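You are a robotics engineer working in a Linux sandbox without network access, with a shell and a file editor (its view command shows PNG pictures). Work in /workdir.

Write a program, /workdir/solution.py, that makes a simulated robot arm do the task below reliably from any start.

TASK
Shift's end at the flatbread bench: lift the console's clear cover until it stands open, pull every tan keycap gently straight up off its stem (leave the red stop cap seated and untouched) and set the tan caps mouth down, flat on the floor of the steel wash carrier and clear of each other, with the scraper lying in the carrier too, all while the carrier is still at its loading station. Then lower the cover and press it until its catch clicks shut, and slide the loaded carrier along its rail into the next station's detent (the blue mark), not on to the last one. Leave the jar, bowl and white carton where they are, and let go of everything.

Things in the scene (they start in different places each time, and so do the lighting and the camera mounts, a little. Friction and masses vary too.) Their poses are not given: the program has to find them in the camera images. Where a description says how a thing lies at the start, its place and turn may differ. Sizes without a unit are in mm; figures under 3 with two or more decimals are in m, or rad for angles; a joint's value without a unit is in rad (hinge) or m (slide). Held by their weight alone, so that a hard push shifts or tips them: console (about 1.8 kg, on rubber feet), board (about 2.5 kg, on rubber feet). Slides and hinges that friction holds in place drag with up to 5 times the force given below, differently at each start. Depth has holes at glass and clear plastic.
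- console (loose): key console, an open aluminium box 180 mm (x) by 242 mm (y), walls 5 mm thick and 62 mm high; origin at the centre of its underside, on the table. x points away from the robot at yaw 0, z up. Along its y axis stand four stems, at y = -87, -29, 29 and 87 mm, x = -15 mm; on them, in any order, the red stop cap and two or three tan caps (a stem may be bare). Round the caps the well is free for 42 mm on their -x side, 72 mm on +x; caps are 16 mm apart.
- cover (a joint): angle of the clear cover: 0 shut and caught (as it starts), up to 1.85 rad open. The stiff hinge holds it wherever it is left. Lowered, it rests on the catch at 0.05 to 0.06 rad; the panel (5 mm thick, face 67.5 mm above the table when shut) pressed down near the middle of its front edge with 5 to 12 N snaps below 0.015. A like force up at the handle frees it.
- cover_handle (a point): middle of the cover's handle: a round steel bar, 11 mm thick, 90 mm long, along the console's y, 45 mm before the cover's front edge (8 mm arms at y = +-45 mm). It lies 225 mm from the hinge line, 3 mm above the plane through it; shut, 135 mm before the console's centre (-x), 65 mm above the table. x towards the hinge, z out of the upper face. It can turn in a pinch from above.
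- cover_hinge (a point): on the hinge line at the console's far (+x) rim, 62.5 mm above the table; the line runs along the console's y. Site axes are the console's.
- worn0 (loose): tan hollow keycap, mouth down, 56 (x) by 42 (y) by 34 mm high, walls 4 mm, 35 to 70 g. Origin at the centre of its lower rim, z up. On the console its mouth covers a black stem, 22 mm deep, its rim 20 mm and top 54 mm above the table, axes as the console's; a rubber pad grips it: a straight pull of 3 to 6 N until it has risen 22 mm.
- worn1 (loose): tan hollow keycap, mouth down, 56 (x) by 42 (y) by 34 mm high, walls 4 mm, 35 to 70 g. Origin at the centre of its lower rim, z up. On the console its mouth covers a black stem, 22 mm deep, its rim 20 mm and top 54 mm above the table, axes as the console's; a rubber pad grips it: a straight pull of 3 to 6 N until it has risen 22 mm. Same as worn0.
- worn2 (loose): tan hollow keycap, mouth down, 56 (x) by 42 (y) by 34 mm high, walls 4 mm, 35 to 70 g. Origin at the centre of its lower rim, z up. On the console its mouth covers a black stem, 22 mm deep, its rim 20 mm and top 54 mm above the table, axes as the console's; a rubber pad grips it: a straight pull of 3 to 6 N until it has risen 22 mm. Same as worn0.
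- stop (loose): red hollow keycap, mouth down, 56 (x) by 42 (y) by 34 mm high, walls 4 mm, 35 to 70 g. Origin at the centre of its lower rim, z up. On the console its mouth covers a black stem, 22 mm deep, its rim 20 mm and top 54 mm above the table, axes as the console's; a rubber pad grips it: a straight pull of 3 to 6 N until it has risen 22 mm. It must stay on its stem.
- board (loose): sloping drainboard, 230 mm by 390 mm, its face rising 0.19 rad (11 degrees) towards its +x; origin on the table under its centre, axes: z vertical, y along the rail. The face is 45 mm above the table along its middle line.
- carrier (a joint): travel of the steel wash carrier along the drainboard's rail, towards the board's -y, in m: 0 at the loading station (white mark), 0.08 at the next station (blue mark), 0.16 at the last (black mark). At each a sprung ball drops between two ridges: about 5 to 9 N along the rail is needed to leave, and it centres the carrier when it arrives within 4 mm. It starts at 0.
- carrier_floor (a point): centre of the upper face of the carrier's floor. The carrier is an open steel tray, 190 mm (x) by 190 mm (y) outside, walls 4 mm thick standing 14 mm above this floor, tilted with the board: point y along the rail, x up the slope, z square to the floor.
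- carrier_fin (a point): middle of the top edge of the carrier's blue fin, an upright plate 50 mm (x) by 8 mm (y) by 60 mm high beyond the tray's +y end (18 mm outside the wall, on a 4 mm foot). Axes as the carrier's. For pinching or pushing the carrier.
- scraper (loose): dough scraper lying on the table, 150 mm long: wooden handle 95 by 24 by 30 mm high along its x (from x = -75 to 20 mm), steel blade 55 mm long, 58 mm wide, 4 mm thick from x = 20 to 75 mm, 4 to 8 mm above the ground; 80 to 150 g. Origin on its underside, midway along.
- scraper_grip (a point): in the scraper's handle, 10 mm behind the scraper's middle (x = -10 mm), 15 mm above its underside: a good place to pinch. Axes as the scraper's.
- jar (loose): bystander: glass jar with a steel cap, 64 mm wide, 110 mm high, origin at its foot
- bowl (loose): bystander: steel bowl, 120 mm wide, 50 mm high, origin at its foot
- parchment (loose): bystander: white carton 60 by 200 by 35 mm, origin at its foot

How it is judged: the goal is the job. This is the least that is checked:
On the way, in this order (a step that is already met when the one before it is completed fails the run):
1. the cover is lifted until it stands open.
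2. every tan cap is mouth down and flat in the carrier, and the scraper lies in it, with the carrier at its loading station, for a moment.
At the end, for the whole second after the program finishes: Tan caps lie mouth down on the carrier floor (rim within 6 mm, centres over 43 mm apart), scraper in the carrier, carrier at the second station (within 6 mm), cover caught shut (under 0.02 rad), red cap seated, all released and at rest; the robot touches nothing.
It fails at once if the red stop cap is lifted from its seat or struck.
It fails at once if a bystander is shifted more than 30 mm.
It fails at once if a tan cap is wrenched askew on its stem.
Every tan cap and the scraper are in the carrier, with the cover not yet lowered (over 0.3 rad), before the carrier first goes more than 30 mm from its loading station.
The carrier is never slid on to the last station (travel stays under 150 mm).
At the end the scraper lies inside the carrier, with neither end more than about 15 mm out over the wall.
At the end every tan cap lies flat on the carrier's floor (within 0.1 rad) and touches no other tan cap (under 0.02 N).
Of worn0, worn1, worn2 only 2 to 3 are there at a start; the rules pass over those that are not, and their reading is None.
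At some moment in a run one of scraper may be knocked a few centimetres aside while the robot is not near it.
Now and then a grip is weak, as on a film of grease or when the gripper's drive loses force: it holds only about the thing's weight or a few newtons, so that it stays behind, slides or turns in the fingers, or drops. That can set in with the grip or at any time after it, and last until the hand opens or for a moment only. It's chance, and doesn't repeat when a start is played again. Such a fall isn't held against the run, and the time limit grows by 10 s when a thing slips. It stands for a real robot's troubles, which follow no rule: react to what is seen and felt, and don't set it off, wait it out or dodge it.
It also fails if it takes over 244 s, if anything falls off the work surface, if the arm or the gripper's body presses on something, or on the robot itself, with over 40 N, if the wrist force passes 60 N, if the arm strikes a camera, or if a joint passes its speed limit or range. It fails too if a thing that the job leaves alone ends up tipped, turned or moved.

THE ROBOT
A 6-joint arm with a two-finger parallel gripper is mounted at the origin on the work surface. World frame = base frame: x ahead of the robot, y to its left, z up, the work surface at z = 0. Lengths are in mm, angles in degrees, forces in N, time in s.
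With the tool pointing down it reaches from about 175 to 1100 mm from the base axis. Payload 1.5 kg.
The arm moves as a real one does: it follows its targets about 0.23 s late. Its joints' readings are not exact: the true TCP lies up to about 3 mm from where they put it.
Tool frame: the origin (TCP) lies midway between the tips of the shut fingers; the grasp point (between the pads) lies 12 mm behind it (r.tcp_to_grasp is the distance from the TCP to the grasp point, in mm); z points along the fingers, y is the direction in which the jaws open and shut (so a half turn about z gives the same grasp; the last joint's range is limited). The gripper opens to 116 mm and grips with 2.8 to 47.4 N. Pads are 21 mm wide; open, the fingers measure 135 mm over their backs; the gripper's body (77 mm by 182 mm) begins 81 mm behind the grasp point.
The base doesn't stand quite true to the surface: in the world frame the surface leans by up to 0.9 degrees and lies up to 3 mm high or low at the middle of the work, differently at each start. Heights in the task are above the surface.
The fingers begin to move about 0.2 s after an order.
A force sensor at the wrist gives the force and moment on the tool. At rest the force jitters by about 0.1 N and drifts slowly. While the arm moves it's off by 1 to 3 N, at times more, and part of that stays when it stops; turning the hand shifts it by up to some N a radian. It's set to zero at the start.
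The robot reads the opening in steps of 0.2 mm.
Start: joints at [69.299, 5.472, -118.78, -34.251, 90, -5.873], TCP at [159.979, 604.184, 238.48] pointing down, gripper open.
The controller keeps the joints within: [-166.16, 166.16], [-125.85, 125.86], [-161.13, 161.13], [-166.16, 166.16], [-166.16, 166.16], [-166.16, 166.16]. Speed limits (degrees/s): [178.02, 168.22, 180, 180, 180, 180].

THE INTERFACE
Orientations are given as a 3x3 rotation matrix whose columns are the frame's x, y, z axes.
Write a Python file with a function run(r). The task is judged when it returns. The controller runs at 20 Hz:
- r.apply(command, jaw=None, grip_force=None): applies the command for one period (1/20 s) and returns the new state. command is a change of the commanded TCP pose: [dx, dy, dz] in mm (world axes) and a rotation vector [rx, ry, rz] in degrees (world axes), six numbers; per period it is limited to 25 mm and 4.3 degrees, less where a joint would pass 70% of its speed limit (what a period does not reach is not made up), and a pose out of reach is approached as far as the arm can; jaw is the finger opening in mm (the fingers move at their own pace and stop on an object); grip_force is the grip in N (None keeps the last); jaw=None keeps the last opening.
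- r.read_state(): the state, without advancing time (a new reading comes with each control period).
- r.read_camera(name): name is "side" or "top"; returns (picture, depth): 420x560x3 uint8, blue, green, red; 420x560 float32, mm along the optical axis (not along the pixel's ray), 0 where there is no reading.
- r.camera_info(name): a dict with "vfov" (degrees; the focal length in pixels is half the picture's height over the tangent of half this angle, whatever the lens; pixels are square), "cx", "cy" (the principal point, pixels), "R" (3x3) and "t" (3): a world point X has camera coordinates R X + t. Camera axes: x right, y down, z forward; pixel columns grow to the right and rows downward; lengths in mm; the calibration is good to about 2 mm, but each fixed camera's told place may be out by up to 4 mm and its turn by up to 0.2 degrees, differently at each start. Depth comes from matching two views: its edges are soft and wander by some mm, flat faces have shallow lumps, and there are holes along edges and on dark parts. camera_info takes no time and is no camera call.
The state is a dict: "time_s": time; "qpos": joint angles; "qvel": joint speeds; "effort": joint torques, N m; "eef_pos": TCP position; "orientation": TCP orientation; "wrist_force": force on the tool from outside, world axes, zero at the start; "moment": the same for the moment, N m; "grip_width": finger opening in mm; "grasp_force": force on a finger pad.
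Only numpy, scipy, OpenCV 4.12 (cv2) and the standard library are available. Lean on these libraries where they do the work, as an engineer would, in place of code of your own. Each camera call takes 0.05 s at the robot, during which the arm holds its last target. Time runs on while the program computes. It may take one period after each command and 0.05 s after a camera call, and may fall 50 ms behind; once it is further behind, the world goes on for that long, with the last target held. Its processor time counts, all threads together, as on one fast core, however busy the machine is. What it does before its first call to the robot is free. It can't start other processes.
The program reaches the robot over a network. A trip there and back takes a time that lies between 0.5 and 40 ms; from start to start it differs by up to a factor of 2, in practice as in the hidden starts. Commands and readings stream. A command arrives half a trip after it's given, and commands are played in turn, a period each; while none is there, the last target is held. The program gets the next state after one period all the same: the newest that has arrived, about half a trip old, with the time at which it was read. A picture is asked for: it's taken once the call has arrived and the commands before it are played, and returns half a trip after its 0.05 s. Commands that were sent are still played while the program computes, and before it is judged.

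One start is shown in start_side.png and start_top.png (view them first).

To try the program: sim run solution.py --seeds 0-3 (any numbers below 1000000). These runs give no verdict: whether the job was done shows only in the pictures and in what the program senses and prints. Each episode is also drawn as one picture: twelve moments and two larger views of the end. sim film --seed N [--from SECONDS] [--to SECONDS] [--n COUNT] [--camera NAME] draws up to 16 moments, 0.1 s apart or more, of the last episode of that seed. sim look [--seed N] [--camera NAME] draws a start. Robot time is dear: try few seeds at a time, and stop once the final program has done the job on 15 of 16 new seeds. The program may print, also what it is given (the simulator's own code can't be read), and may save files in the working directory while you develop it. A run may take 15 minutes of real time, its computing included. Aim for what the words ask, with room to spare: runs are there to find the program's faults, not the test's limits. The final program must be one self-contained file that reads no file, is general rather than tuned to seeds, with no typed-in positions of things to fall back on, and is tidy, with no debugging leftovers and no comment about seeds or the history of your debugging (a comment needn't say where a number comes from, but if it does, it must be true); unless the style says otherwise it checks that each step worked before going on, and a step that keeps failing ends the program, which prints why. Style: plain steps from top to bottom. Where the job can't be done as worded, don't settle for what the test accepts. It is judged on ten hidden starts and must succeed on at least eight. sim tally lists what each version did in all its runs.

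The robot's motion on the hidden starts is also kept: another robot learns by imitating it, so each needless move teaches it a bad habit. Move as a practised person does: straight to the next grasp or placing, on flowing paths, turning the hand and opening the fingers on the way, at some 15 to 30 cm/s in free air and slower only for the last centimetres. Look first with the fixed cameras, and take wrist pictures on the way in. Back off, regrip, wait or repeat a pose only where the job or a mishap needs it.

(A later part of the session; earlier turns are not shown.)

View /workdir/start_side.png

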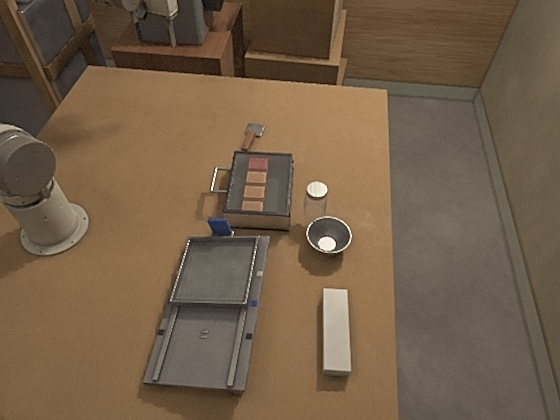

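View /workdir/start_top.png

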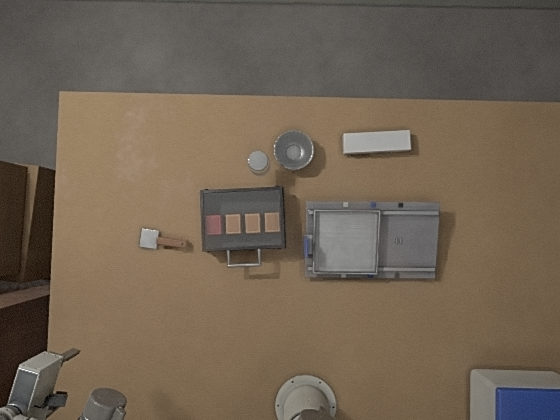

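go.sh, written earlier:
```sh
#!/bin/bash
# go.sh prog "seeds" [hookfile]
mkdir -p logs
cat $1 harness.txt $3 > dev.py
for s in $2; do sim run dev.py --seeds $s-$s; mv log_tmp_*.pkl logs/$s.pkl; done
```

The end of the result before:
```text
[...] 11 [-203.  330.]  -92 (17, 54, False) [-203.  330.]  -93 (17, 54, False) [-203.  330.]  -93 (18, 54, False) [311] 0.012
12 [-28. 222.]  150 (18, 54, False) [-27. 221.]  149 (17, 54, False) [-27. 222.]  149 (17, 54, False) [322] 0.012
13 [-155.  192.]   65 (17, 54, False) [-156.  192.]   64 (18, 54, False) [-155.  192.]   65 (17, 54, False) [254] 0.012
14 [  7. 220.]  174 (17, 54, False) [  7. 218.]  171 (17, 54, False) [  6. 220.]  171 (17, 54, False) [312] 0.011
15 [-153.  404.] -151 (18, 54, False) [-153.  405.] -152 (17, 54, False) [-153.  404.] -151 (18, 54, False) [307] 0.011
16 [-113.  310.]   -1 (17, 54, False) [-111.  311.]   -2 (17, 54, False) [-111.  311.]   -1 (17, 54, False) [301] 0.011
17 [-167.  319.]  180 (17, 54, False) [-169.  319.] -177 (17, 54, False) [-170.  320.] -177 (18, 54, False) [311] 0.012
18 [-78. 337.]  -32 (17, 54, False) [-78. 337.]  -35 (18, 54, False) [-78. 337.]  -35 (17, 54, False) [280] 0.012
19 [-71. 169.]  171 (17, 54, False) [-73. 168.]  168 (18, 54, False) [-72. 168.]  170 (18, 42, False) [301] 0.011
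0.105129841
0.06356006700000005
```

```bash
cd /workdir && sim run solution.py --seeds 100-103
```

```text
seed 100: ran (58.36 s, 0.13 s of it while the program computed)
  peaks (forces smoothed over 0.04 s; joint_speed as a share of its limit): {'wrist_N': 30.63, 'joint_speed': 0.31}
  printed:
    Done.
seed 101: ran (64.36 s, 0.14 s of it while the program computed)
  peaks (forces smoothed over 0.04 s; joint_speed as a share of its limit): {'wrist_N': 24.45, 'joint_speed': 0.39}
  printed:
    A cap did not arrive as it should: looking for it.
    A cap did not arrive as it should: looking for it.
    Done.
seed 102: ran (57.31 s, 0.14 s of it while the program computed)
  peaks (forces smoothed over 0.04 s; joint_speed as a share of its limit): {'wrist_N': 27.13, 'joint_speed': 0.3}
  printed:
    Done.
seed 103: ran (53.9 s, 0.13 s of it while the program computed)
  peaks (forces smoothed over 0.04 s; joint_speed as a share of its limit): {'wrist_N': 24.55, 'joint_speed': 0.34}
  printed:
    A cap did not arrive as it should: looking for it.
    Done.
seed 100 drawn, picture: /workdir/pics/film_42_100.png
seed 101 drawn, picture: /workdir/pics/film_42_101.png
seed 102 drawn, picture: /workdir/pics/film_42_102.png
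seed 103 drawn, picture: /workdir/pics/film_42_103.png
4 run
```

View /workdir/pics/film_42_100.png

View /workdir/pics/film_42_101.png

View /workdir/pics/film_42_102.png

View /workdir/pics/film_42_103.png

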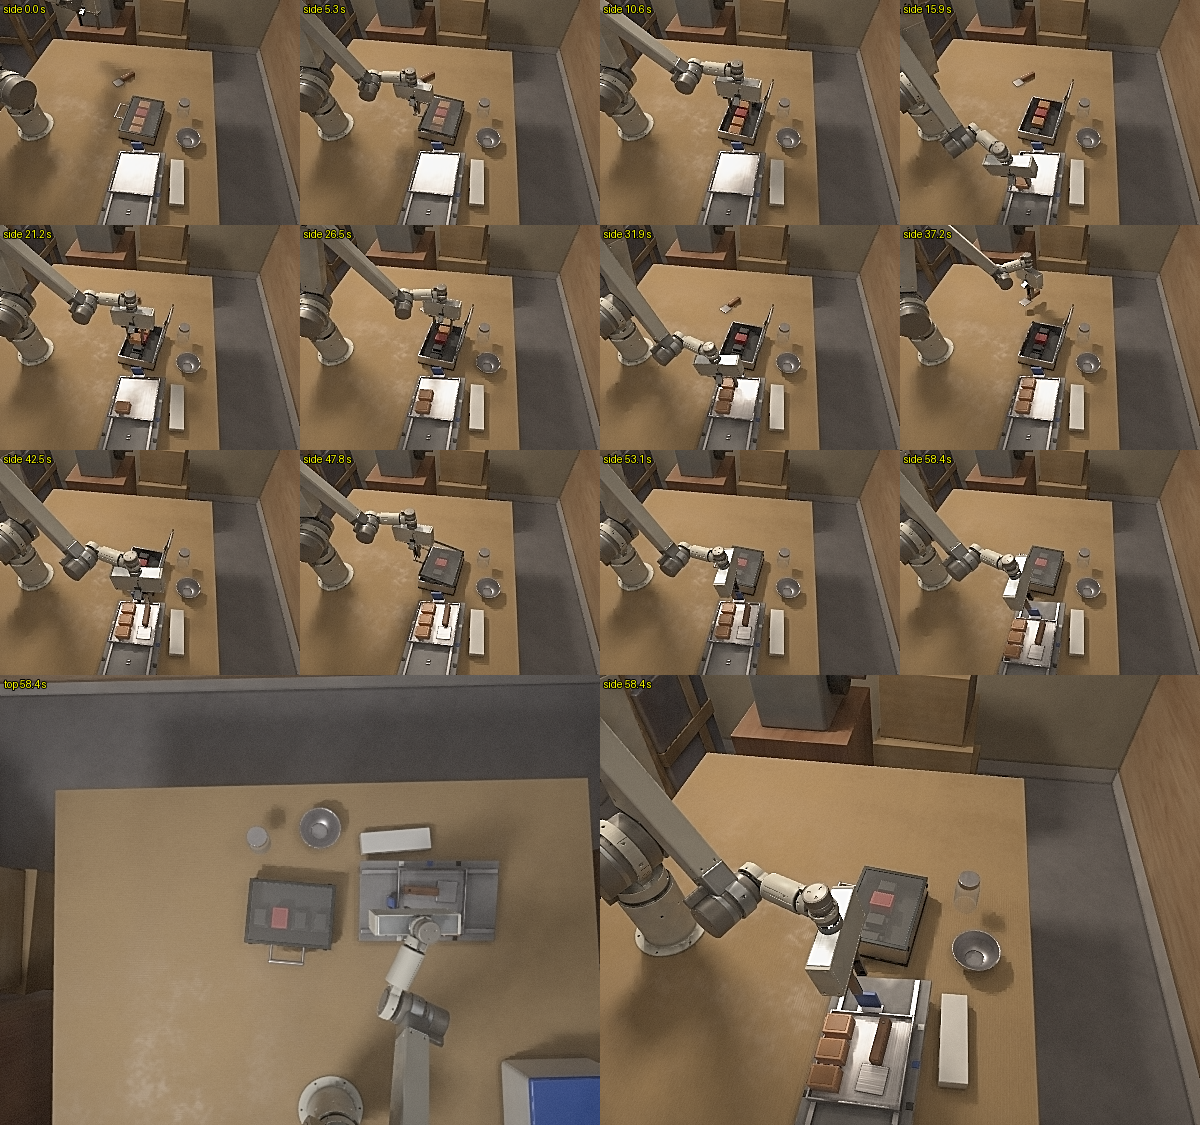

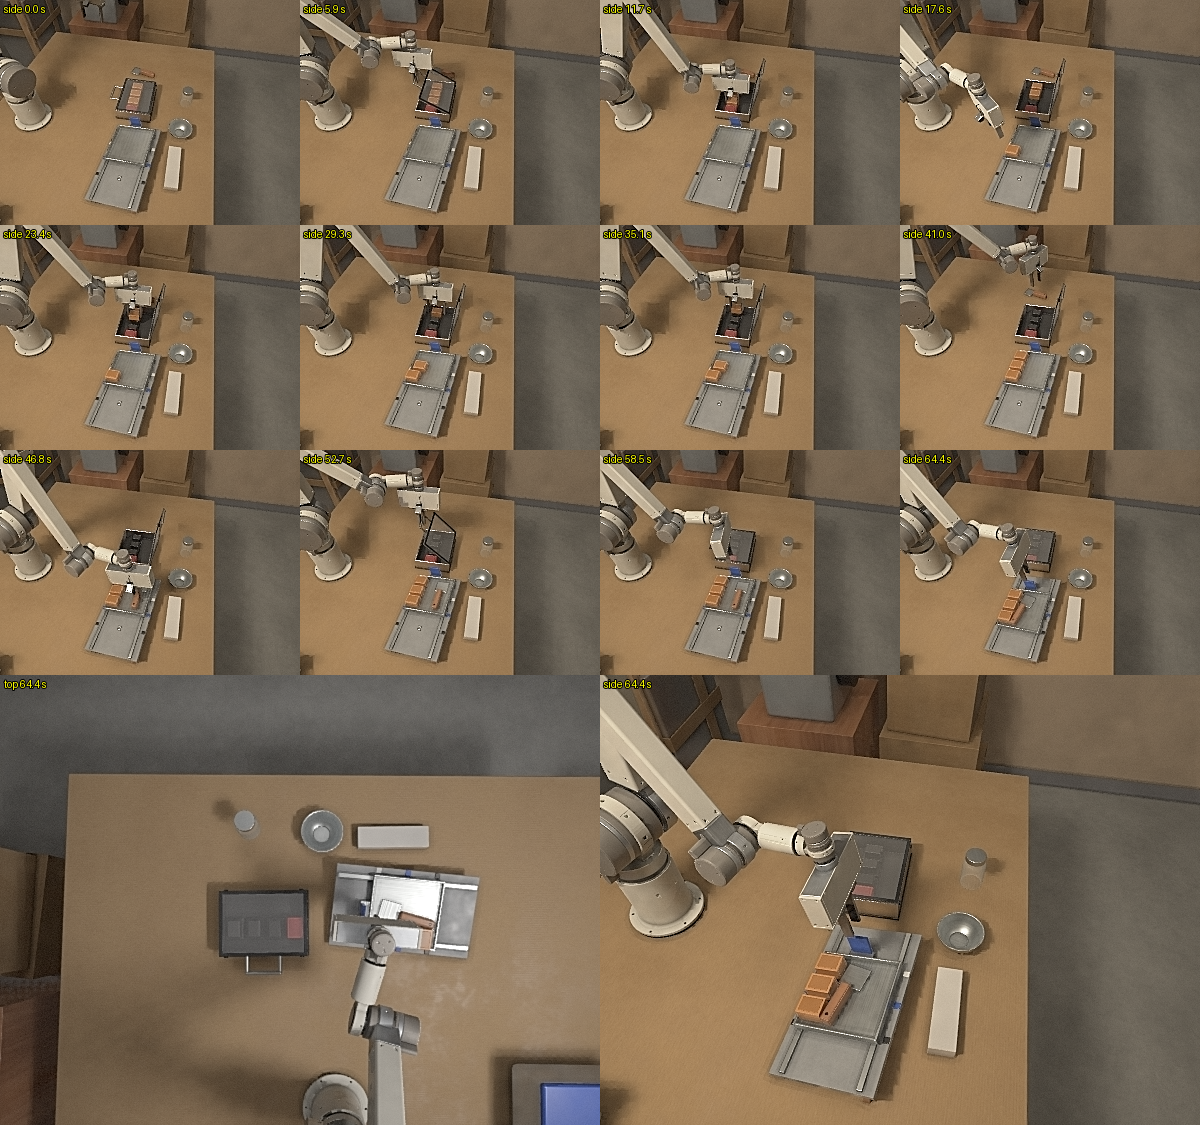

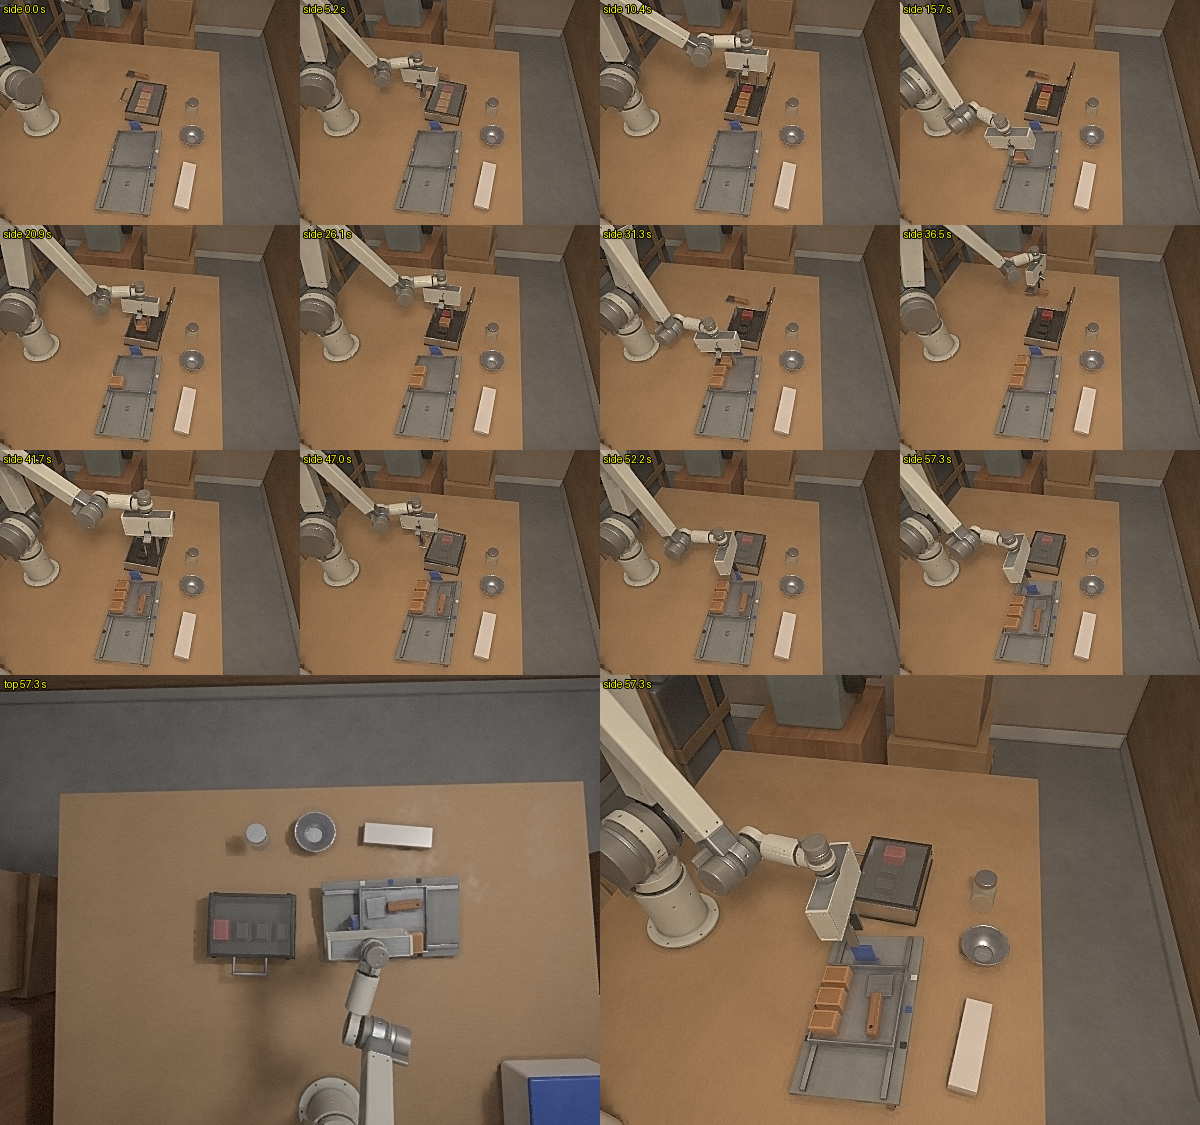

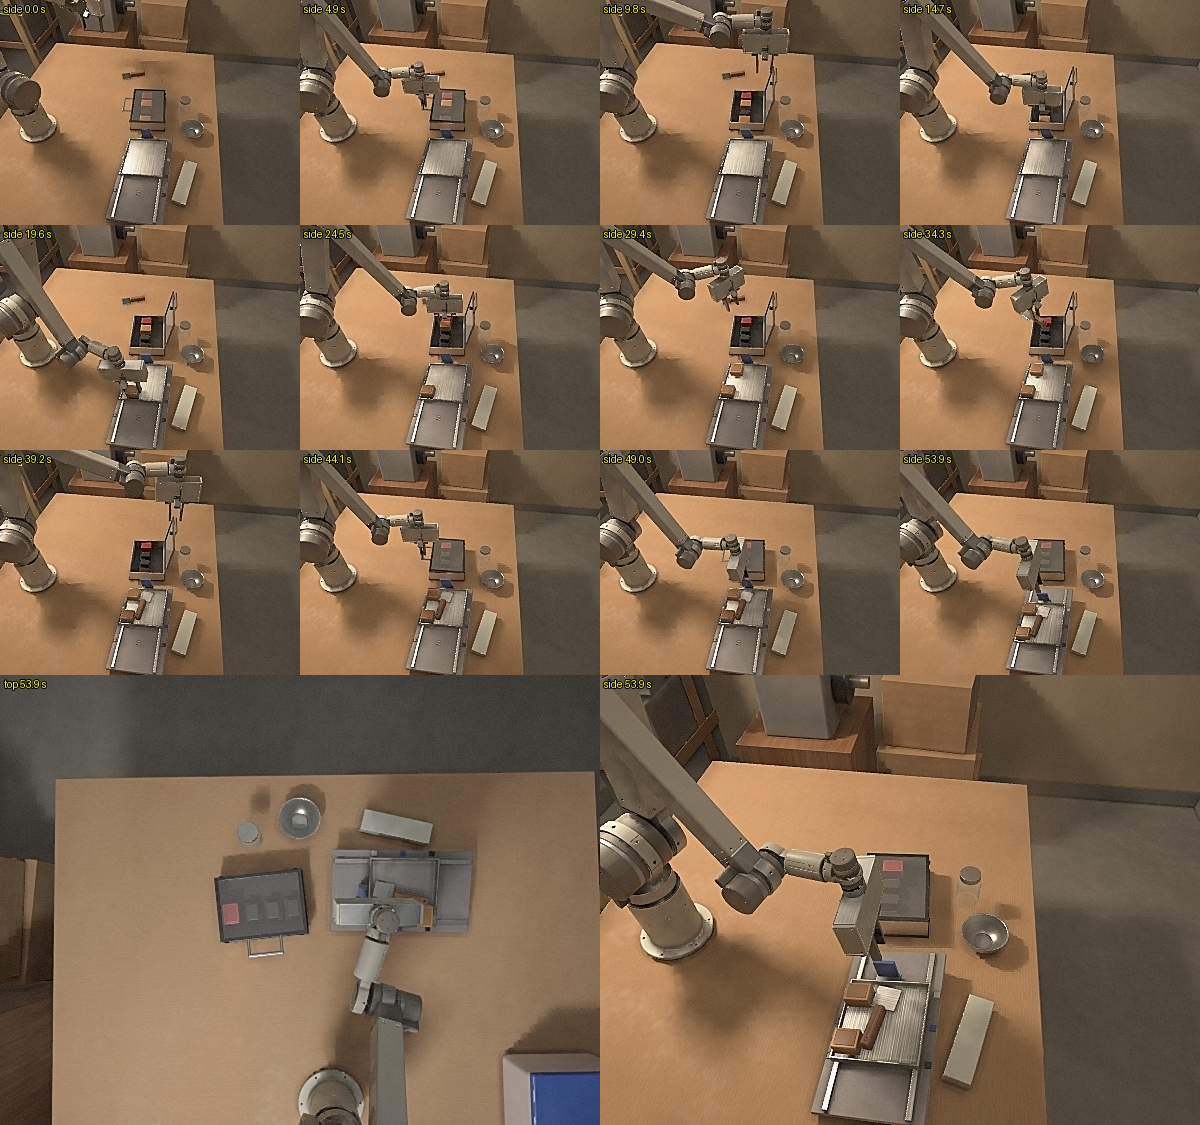

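```bash
cd /workdir && sim film --seed 101 --from 59.5 --to 64.3 --n 16 --camera side; sim film --seed 101 --from 12.5 --to 18.5 --n 16 --camera side; sim film --seed 103 --from 35.5 --to 39.3 --n 16 --camera side; ls -t pics | head -4
```

```text
picture: /workdir/pics/part_7_101.png
picture: /workdir/pics/part_8_101.png
picture: /workdir/pics/part_9_103.png
part_9_103.png
part_8_101.png
part_7_101.png
film_42_103.png
```

View /workdir/pics/part_7_101.png

View /workdir/pics/part_8_101.png

View /workdir/pics/part_9_103.png

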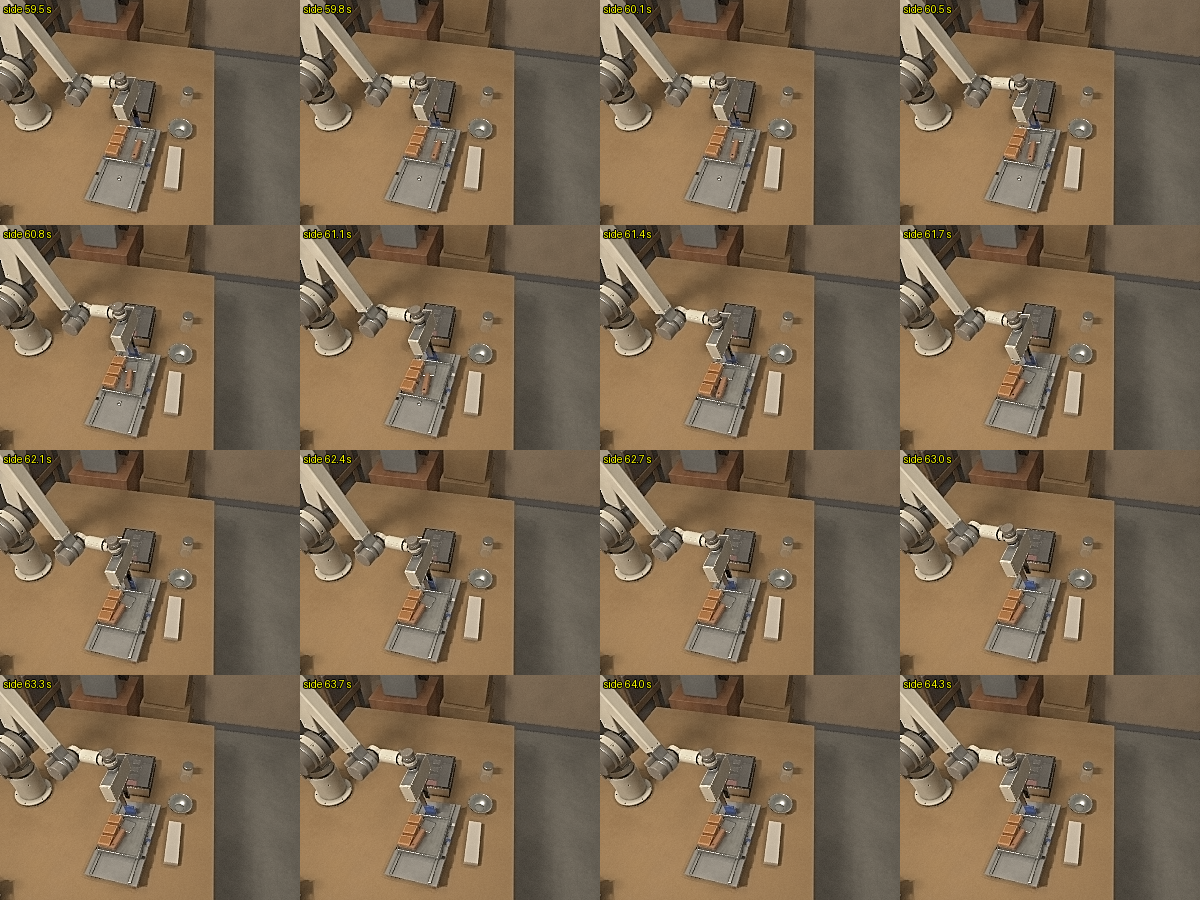

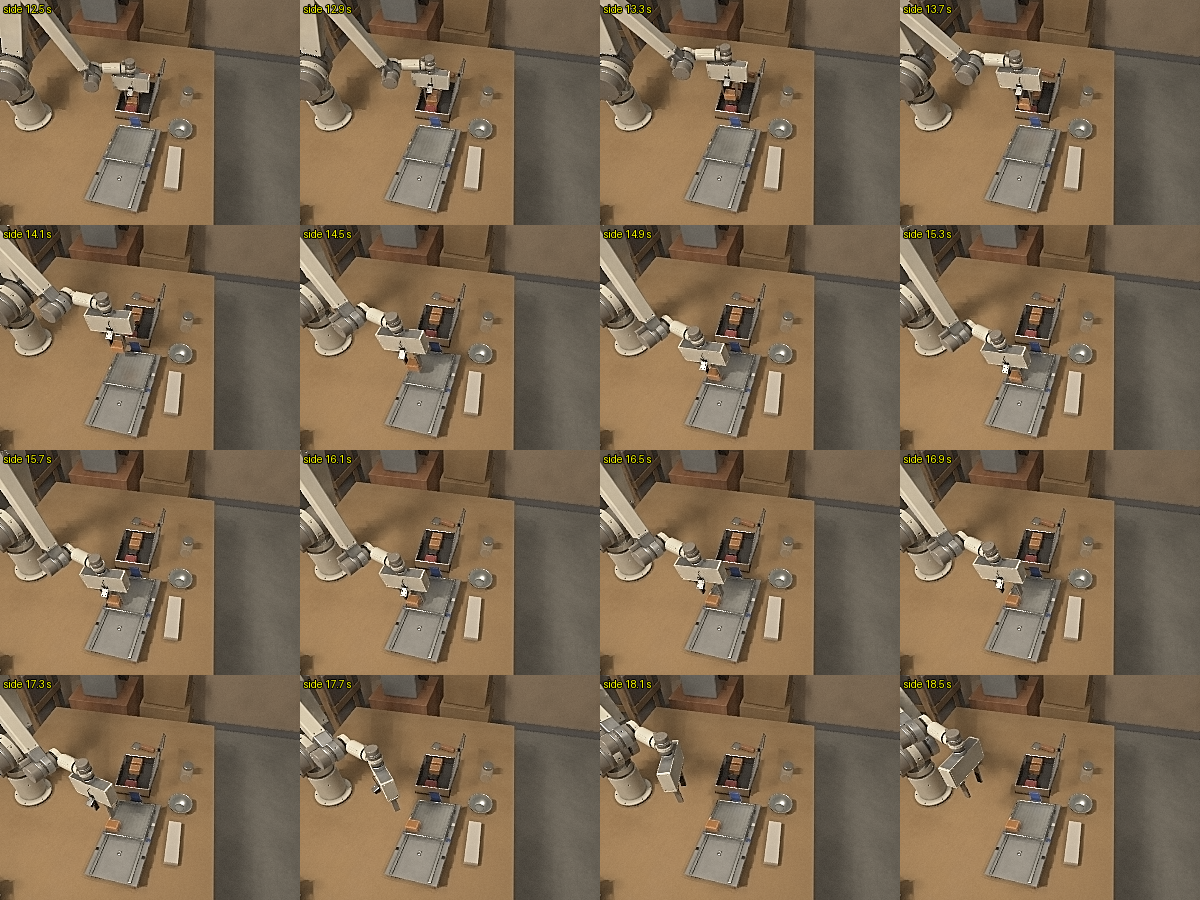

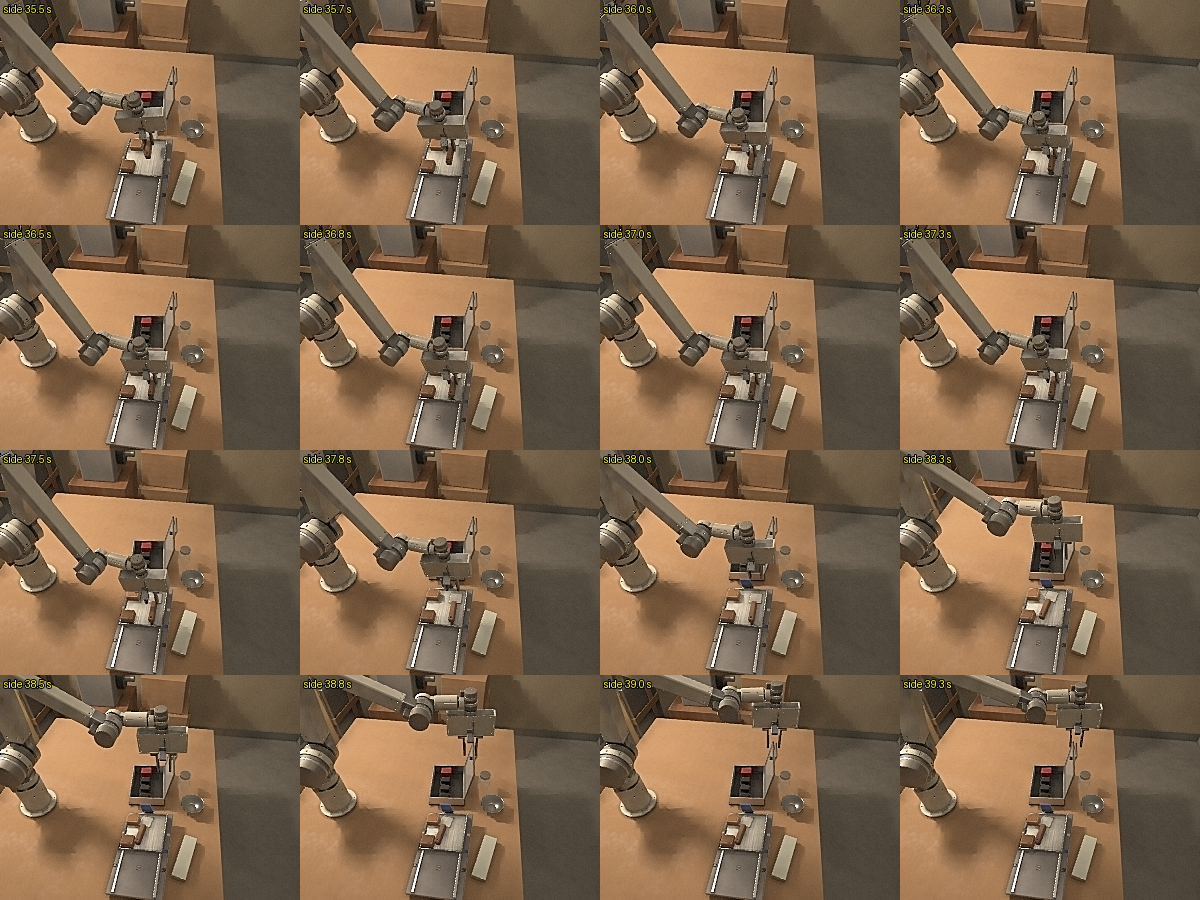

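```bash
cd /workdir && cat spy.txt > spy2.txt && cat >> spy2.txt <<'E'
_spy(Bench,'load_in_order',lambda a,o:[_d(a[0],f) for f in a[0].loaded.values()])
_spy(None,'set_down',lambda a,o:(o,np.round((a[0].tcp-a[1])@a[2],1)))
E
./go.sh solution.py "101 103" spy2.txt; cat lg.py
```

```text
seed 101: ran (58.43 s, 0.12 s of it while the program computed)
  peaks (forces smoothed over 0.04 s; joint_speed as a share of its limit): {'wrist_N': 24.12, 'joint_speed': 0.33}
  printed:
    0.0 find_scraper (array([ 14., 240.,  15.]), array([-0.96,  0.26,  0.  ]))
    8.3 measure_cover 1.755
    15.8 set_down (np.True_, np.float64(2.3))
    18.6 load_in_order ['[-46 -56  18] tilt0.00 yaw-1']
    23.6 set_down (np.True_, np.float64(0.1))
    26.5 load_in_order ['[-63 -56  18] tilt0.00 yaw0', '[-45   0  18] tilt0.00 yaw1']
    31.5 set_down (np.True_, np.float64(0.1))
    31.5 find_scraper (array([-34., 267.,  15.]), array([-0.96,  0.26,  0.  ]))
    33.4 find_scraper (array([-33., 267.,  15.]), array([-0.95,  0.3 ,  0.  ]))
    41.4 set_down (np.True_, np.float64(-6.4))
    44.0 load_in_order ['[-62 -56  18] tilt0.00 yaw-3', '[-63   0  18] tilt0.00 yaw0', '[-62  53  17] tilt0.00 yaw1', '[ 46 -28  15] tilt0.00 yaw89']
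    50.4 measure_cover 0.001
    50.4 carrier_end -18.0
    53.0 load_in_order ['[-62 -56  18] tilt0.00 yaw-1', '[-63  -1  18] tilt0.00 yaw1', '[-62  53  16] tilt0.00 yaw1', '[ 47 -28  14] tilt0.00 yaw89']
    53.0 load_in_order ['[-62 -56  18] tilt0.00 yaw-1', '[-63  -1  18] tilt0.00 yaw1', '[-62  53  16] tilt0.00 yaw1', '[ 47 -28  14] tilt0.00 yaw89']
    57.0 carrier_end -97.5
    Done.
seed 101 drawn, picture: /workdir/pics/film_43_101.png
1 run
seed 103: ran (50.39 s, 0.11 s of it while the program computed)
  peaks (forces smoothed over 0.04 s; joint_speed as a share of its limit): {'wrist_N': 26.94, 'joint_speed': 0.33}
  printed:
    0.0 find_scraper (array([-97., 317.,  15.]), array([-0.94, -0.33,  0.  ]))
    8.5 measure_cover 1.753
    16.0 set_down (np.True_, np.float64(0.4))
    18.9 load_in_order ['[-61 -57  18] tilt0.00 yaw1']
    23.7 set_down (np.True_, np.float64(0.3))
    23.7 find_scraper (array([-94., 316.,  15.]), array([-0.93, -0.36,  0.  ]))
    25.8 find_scraper (array([-92., 317.,  15.]), array([-0.94, -0.33,  0.  ]))
    33.3 set_down (np.True_, np.float64(2.3))
    35.9 find_scraper (array([ -18., -332.,   71.]), array([0.11, 0.99, 0.02]))
    35.9 load_in_order ['[-58 -57  17] tilt0.00 yaw-1', '[-62  53  18] tilt0.00 yaw1', '[-17 -18  16] tilt0.00 yaw85']
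    42.4 measure_cover 0.002
    42.4 carrier_end -15.4
    45.0 load_in_order ['[-57 -56  17] tilt0.00 yaw-4', '[-62  54  19] tilt0.00 yaw0', '[-15 -21  14] tilt0.00 yaw77']
    45.0 load_in_order ['[-57 -56  17] tilt0.00 yaw-4', '[-62  54  19] tilt0.00 yaw0', '[-15 -21  14] tilt0.00 yaw77']
    49.0 carrier_end -95.4
    Done.
seed 103 drawn, picture: /workdir/pics/film_44_103.png
1 run
import pickle,numpy as np
np.set_printoptions(precision=2,suppress=True,linewidth=200)
def load(s):
    d=dict(L=[],M=[],S=[],info=[]); f=open(f'logs/{s}.pkl','rb')
    while True:
        try: k,v=pickle.load(f)
        except Exception: break
        d[k].append(v)
    d['info']=d['info'][0]; return d
if __name__=='__main__':
    import sys
    d=load(sys.argv[1]); p0=d['L'][0][3]['eef_pos']
    for c,j,g,s in d['L'][::int(sys.argv[4]) if len(sys.argv)>4 else 1]:
        if float(sys.argv[2])<=s['time_s']<=float(sys.argv[3]): print('%.2f'%s['time_s'],s['eef_pos'],c+p0-s['eef_pos'],s['wrist_force'],s['moment'],j,g,'%.1f %.1f'%(s['grip_width'],s['grasp_force']))
```

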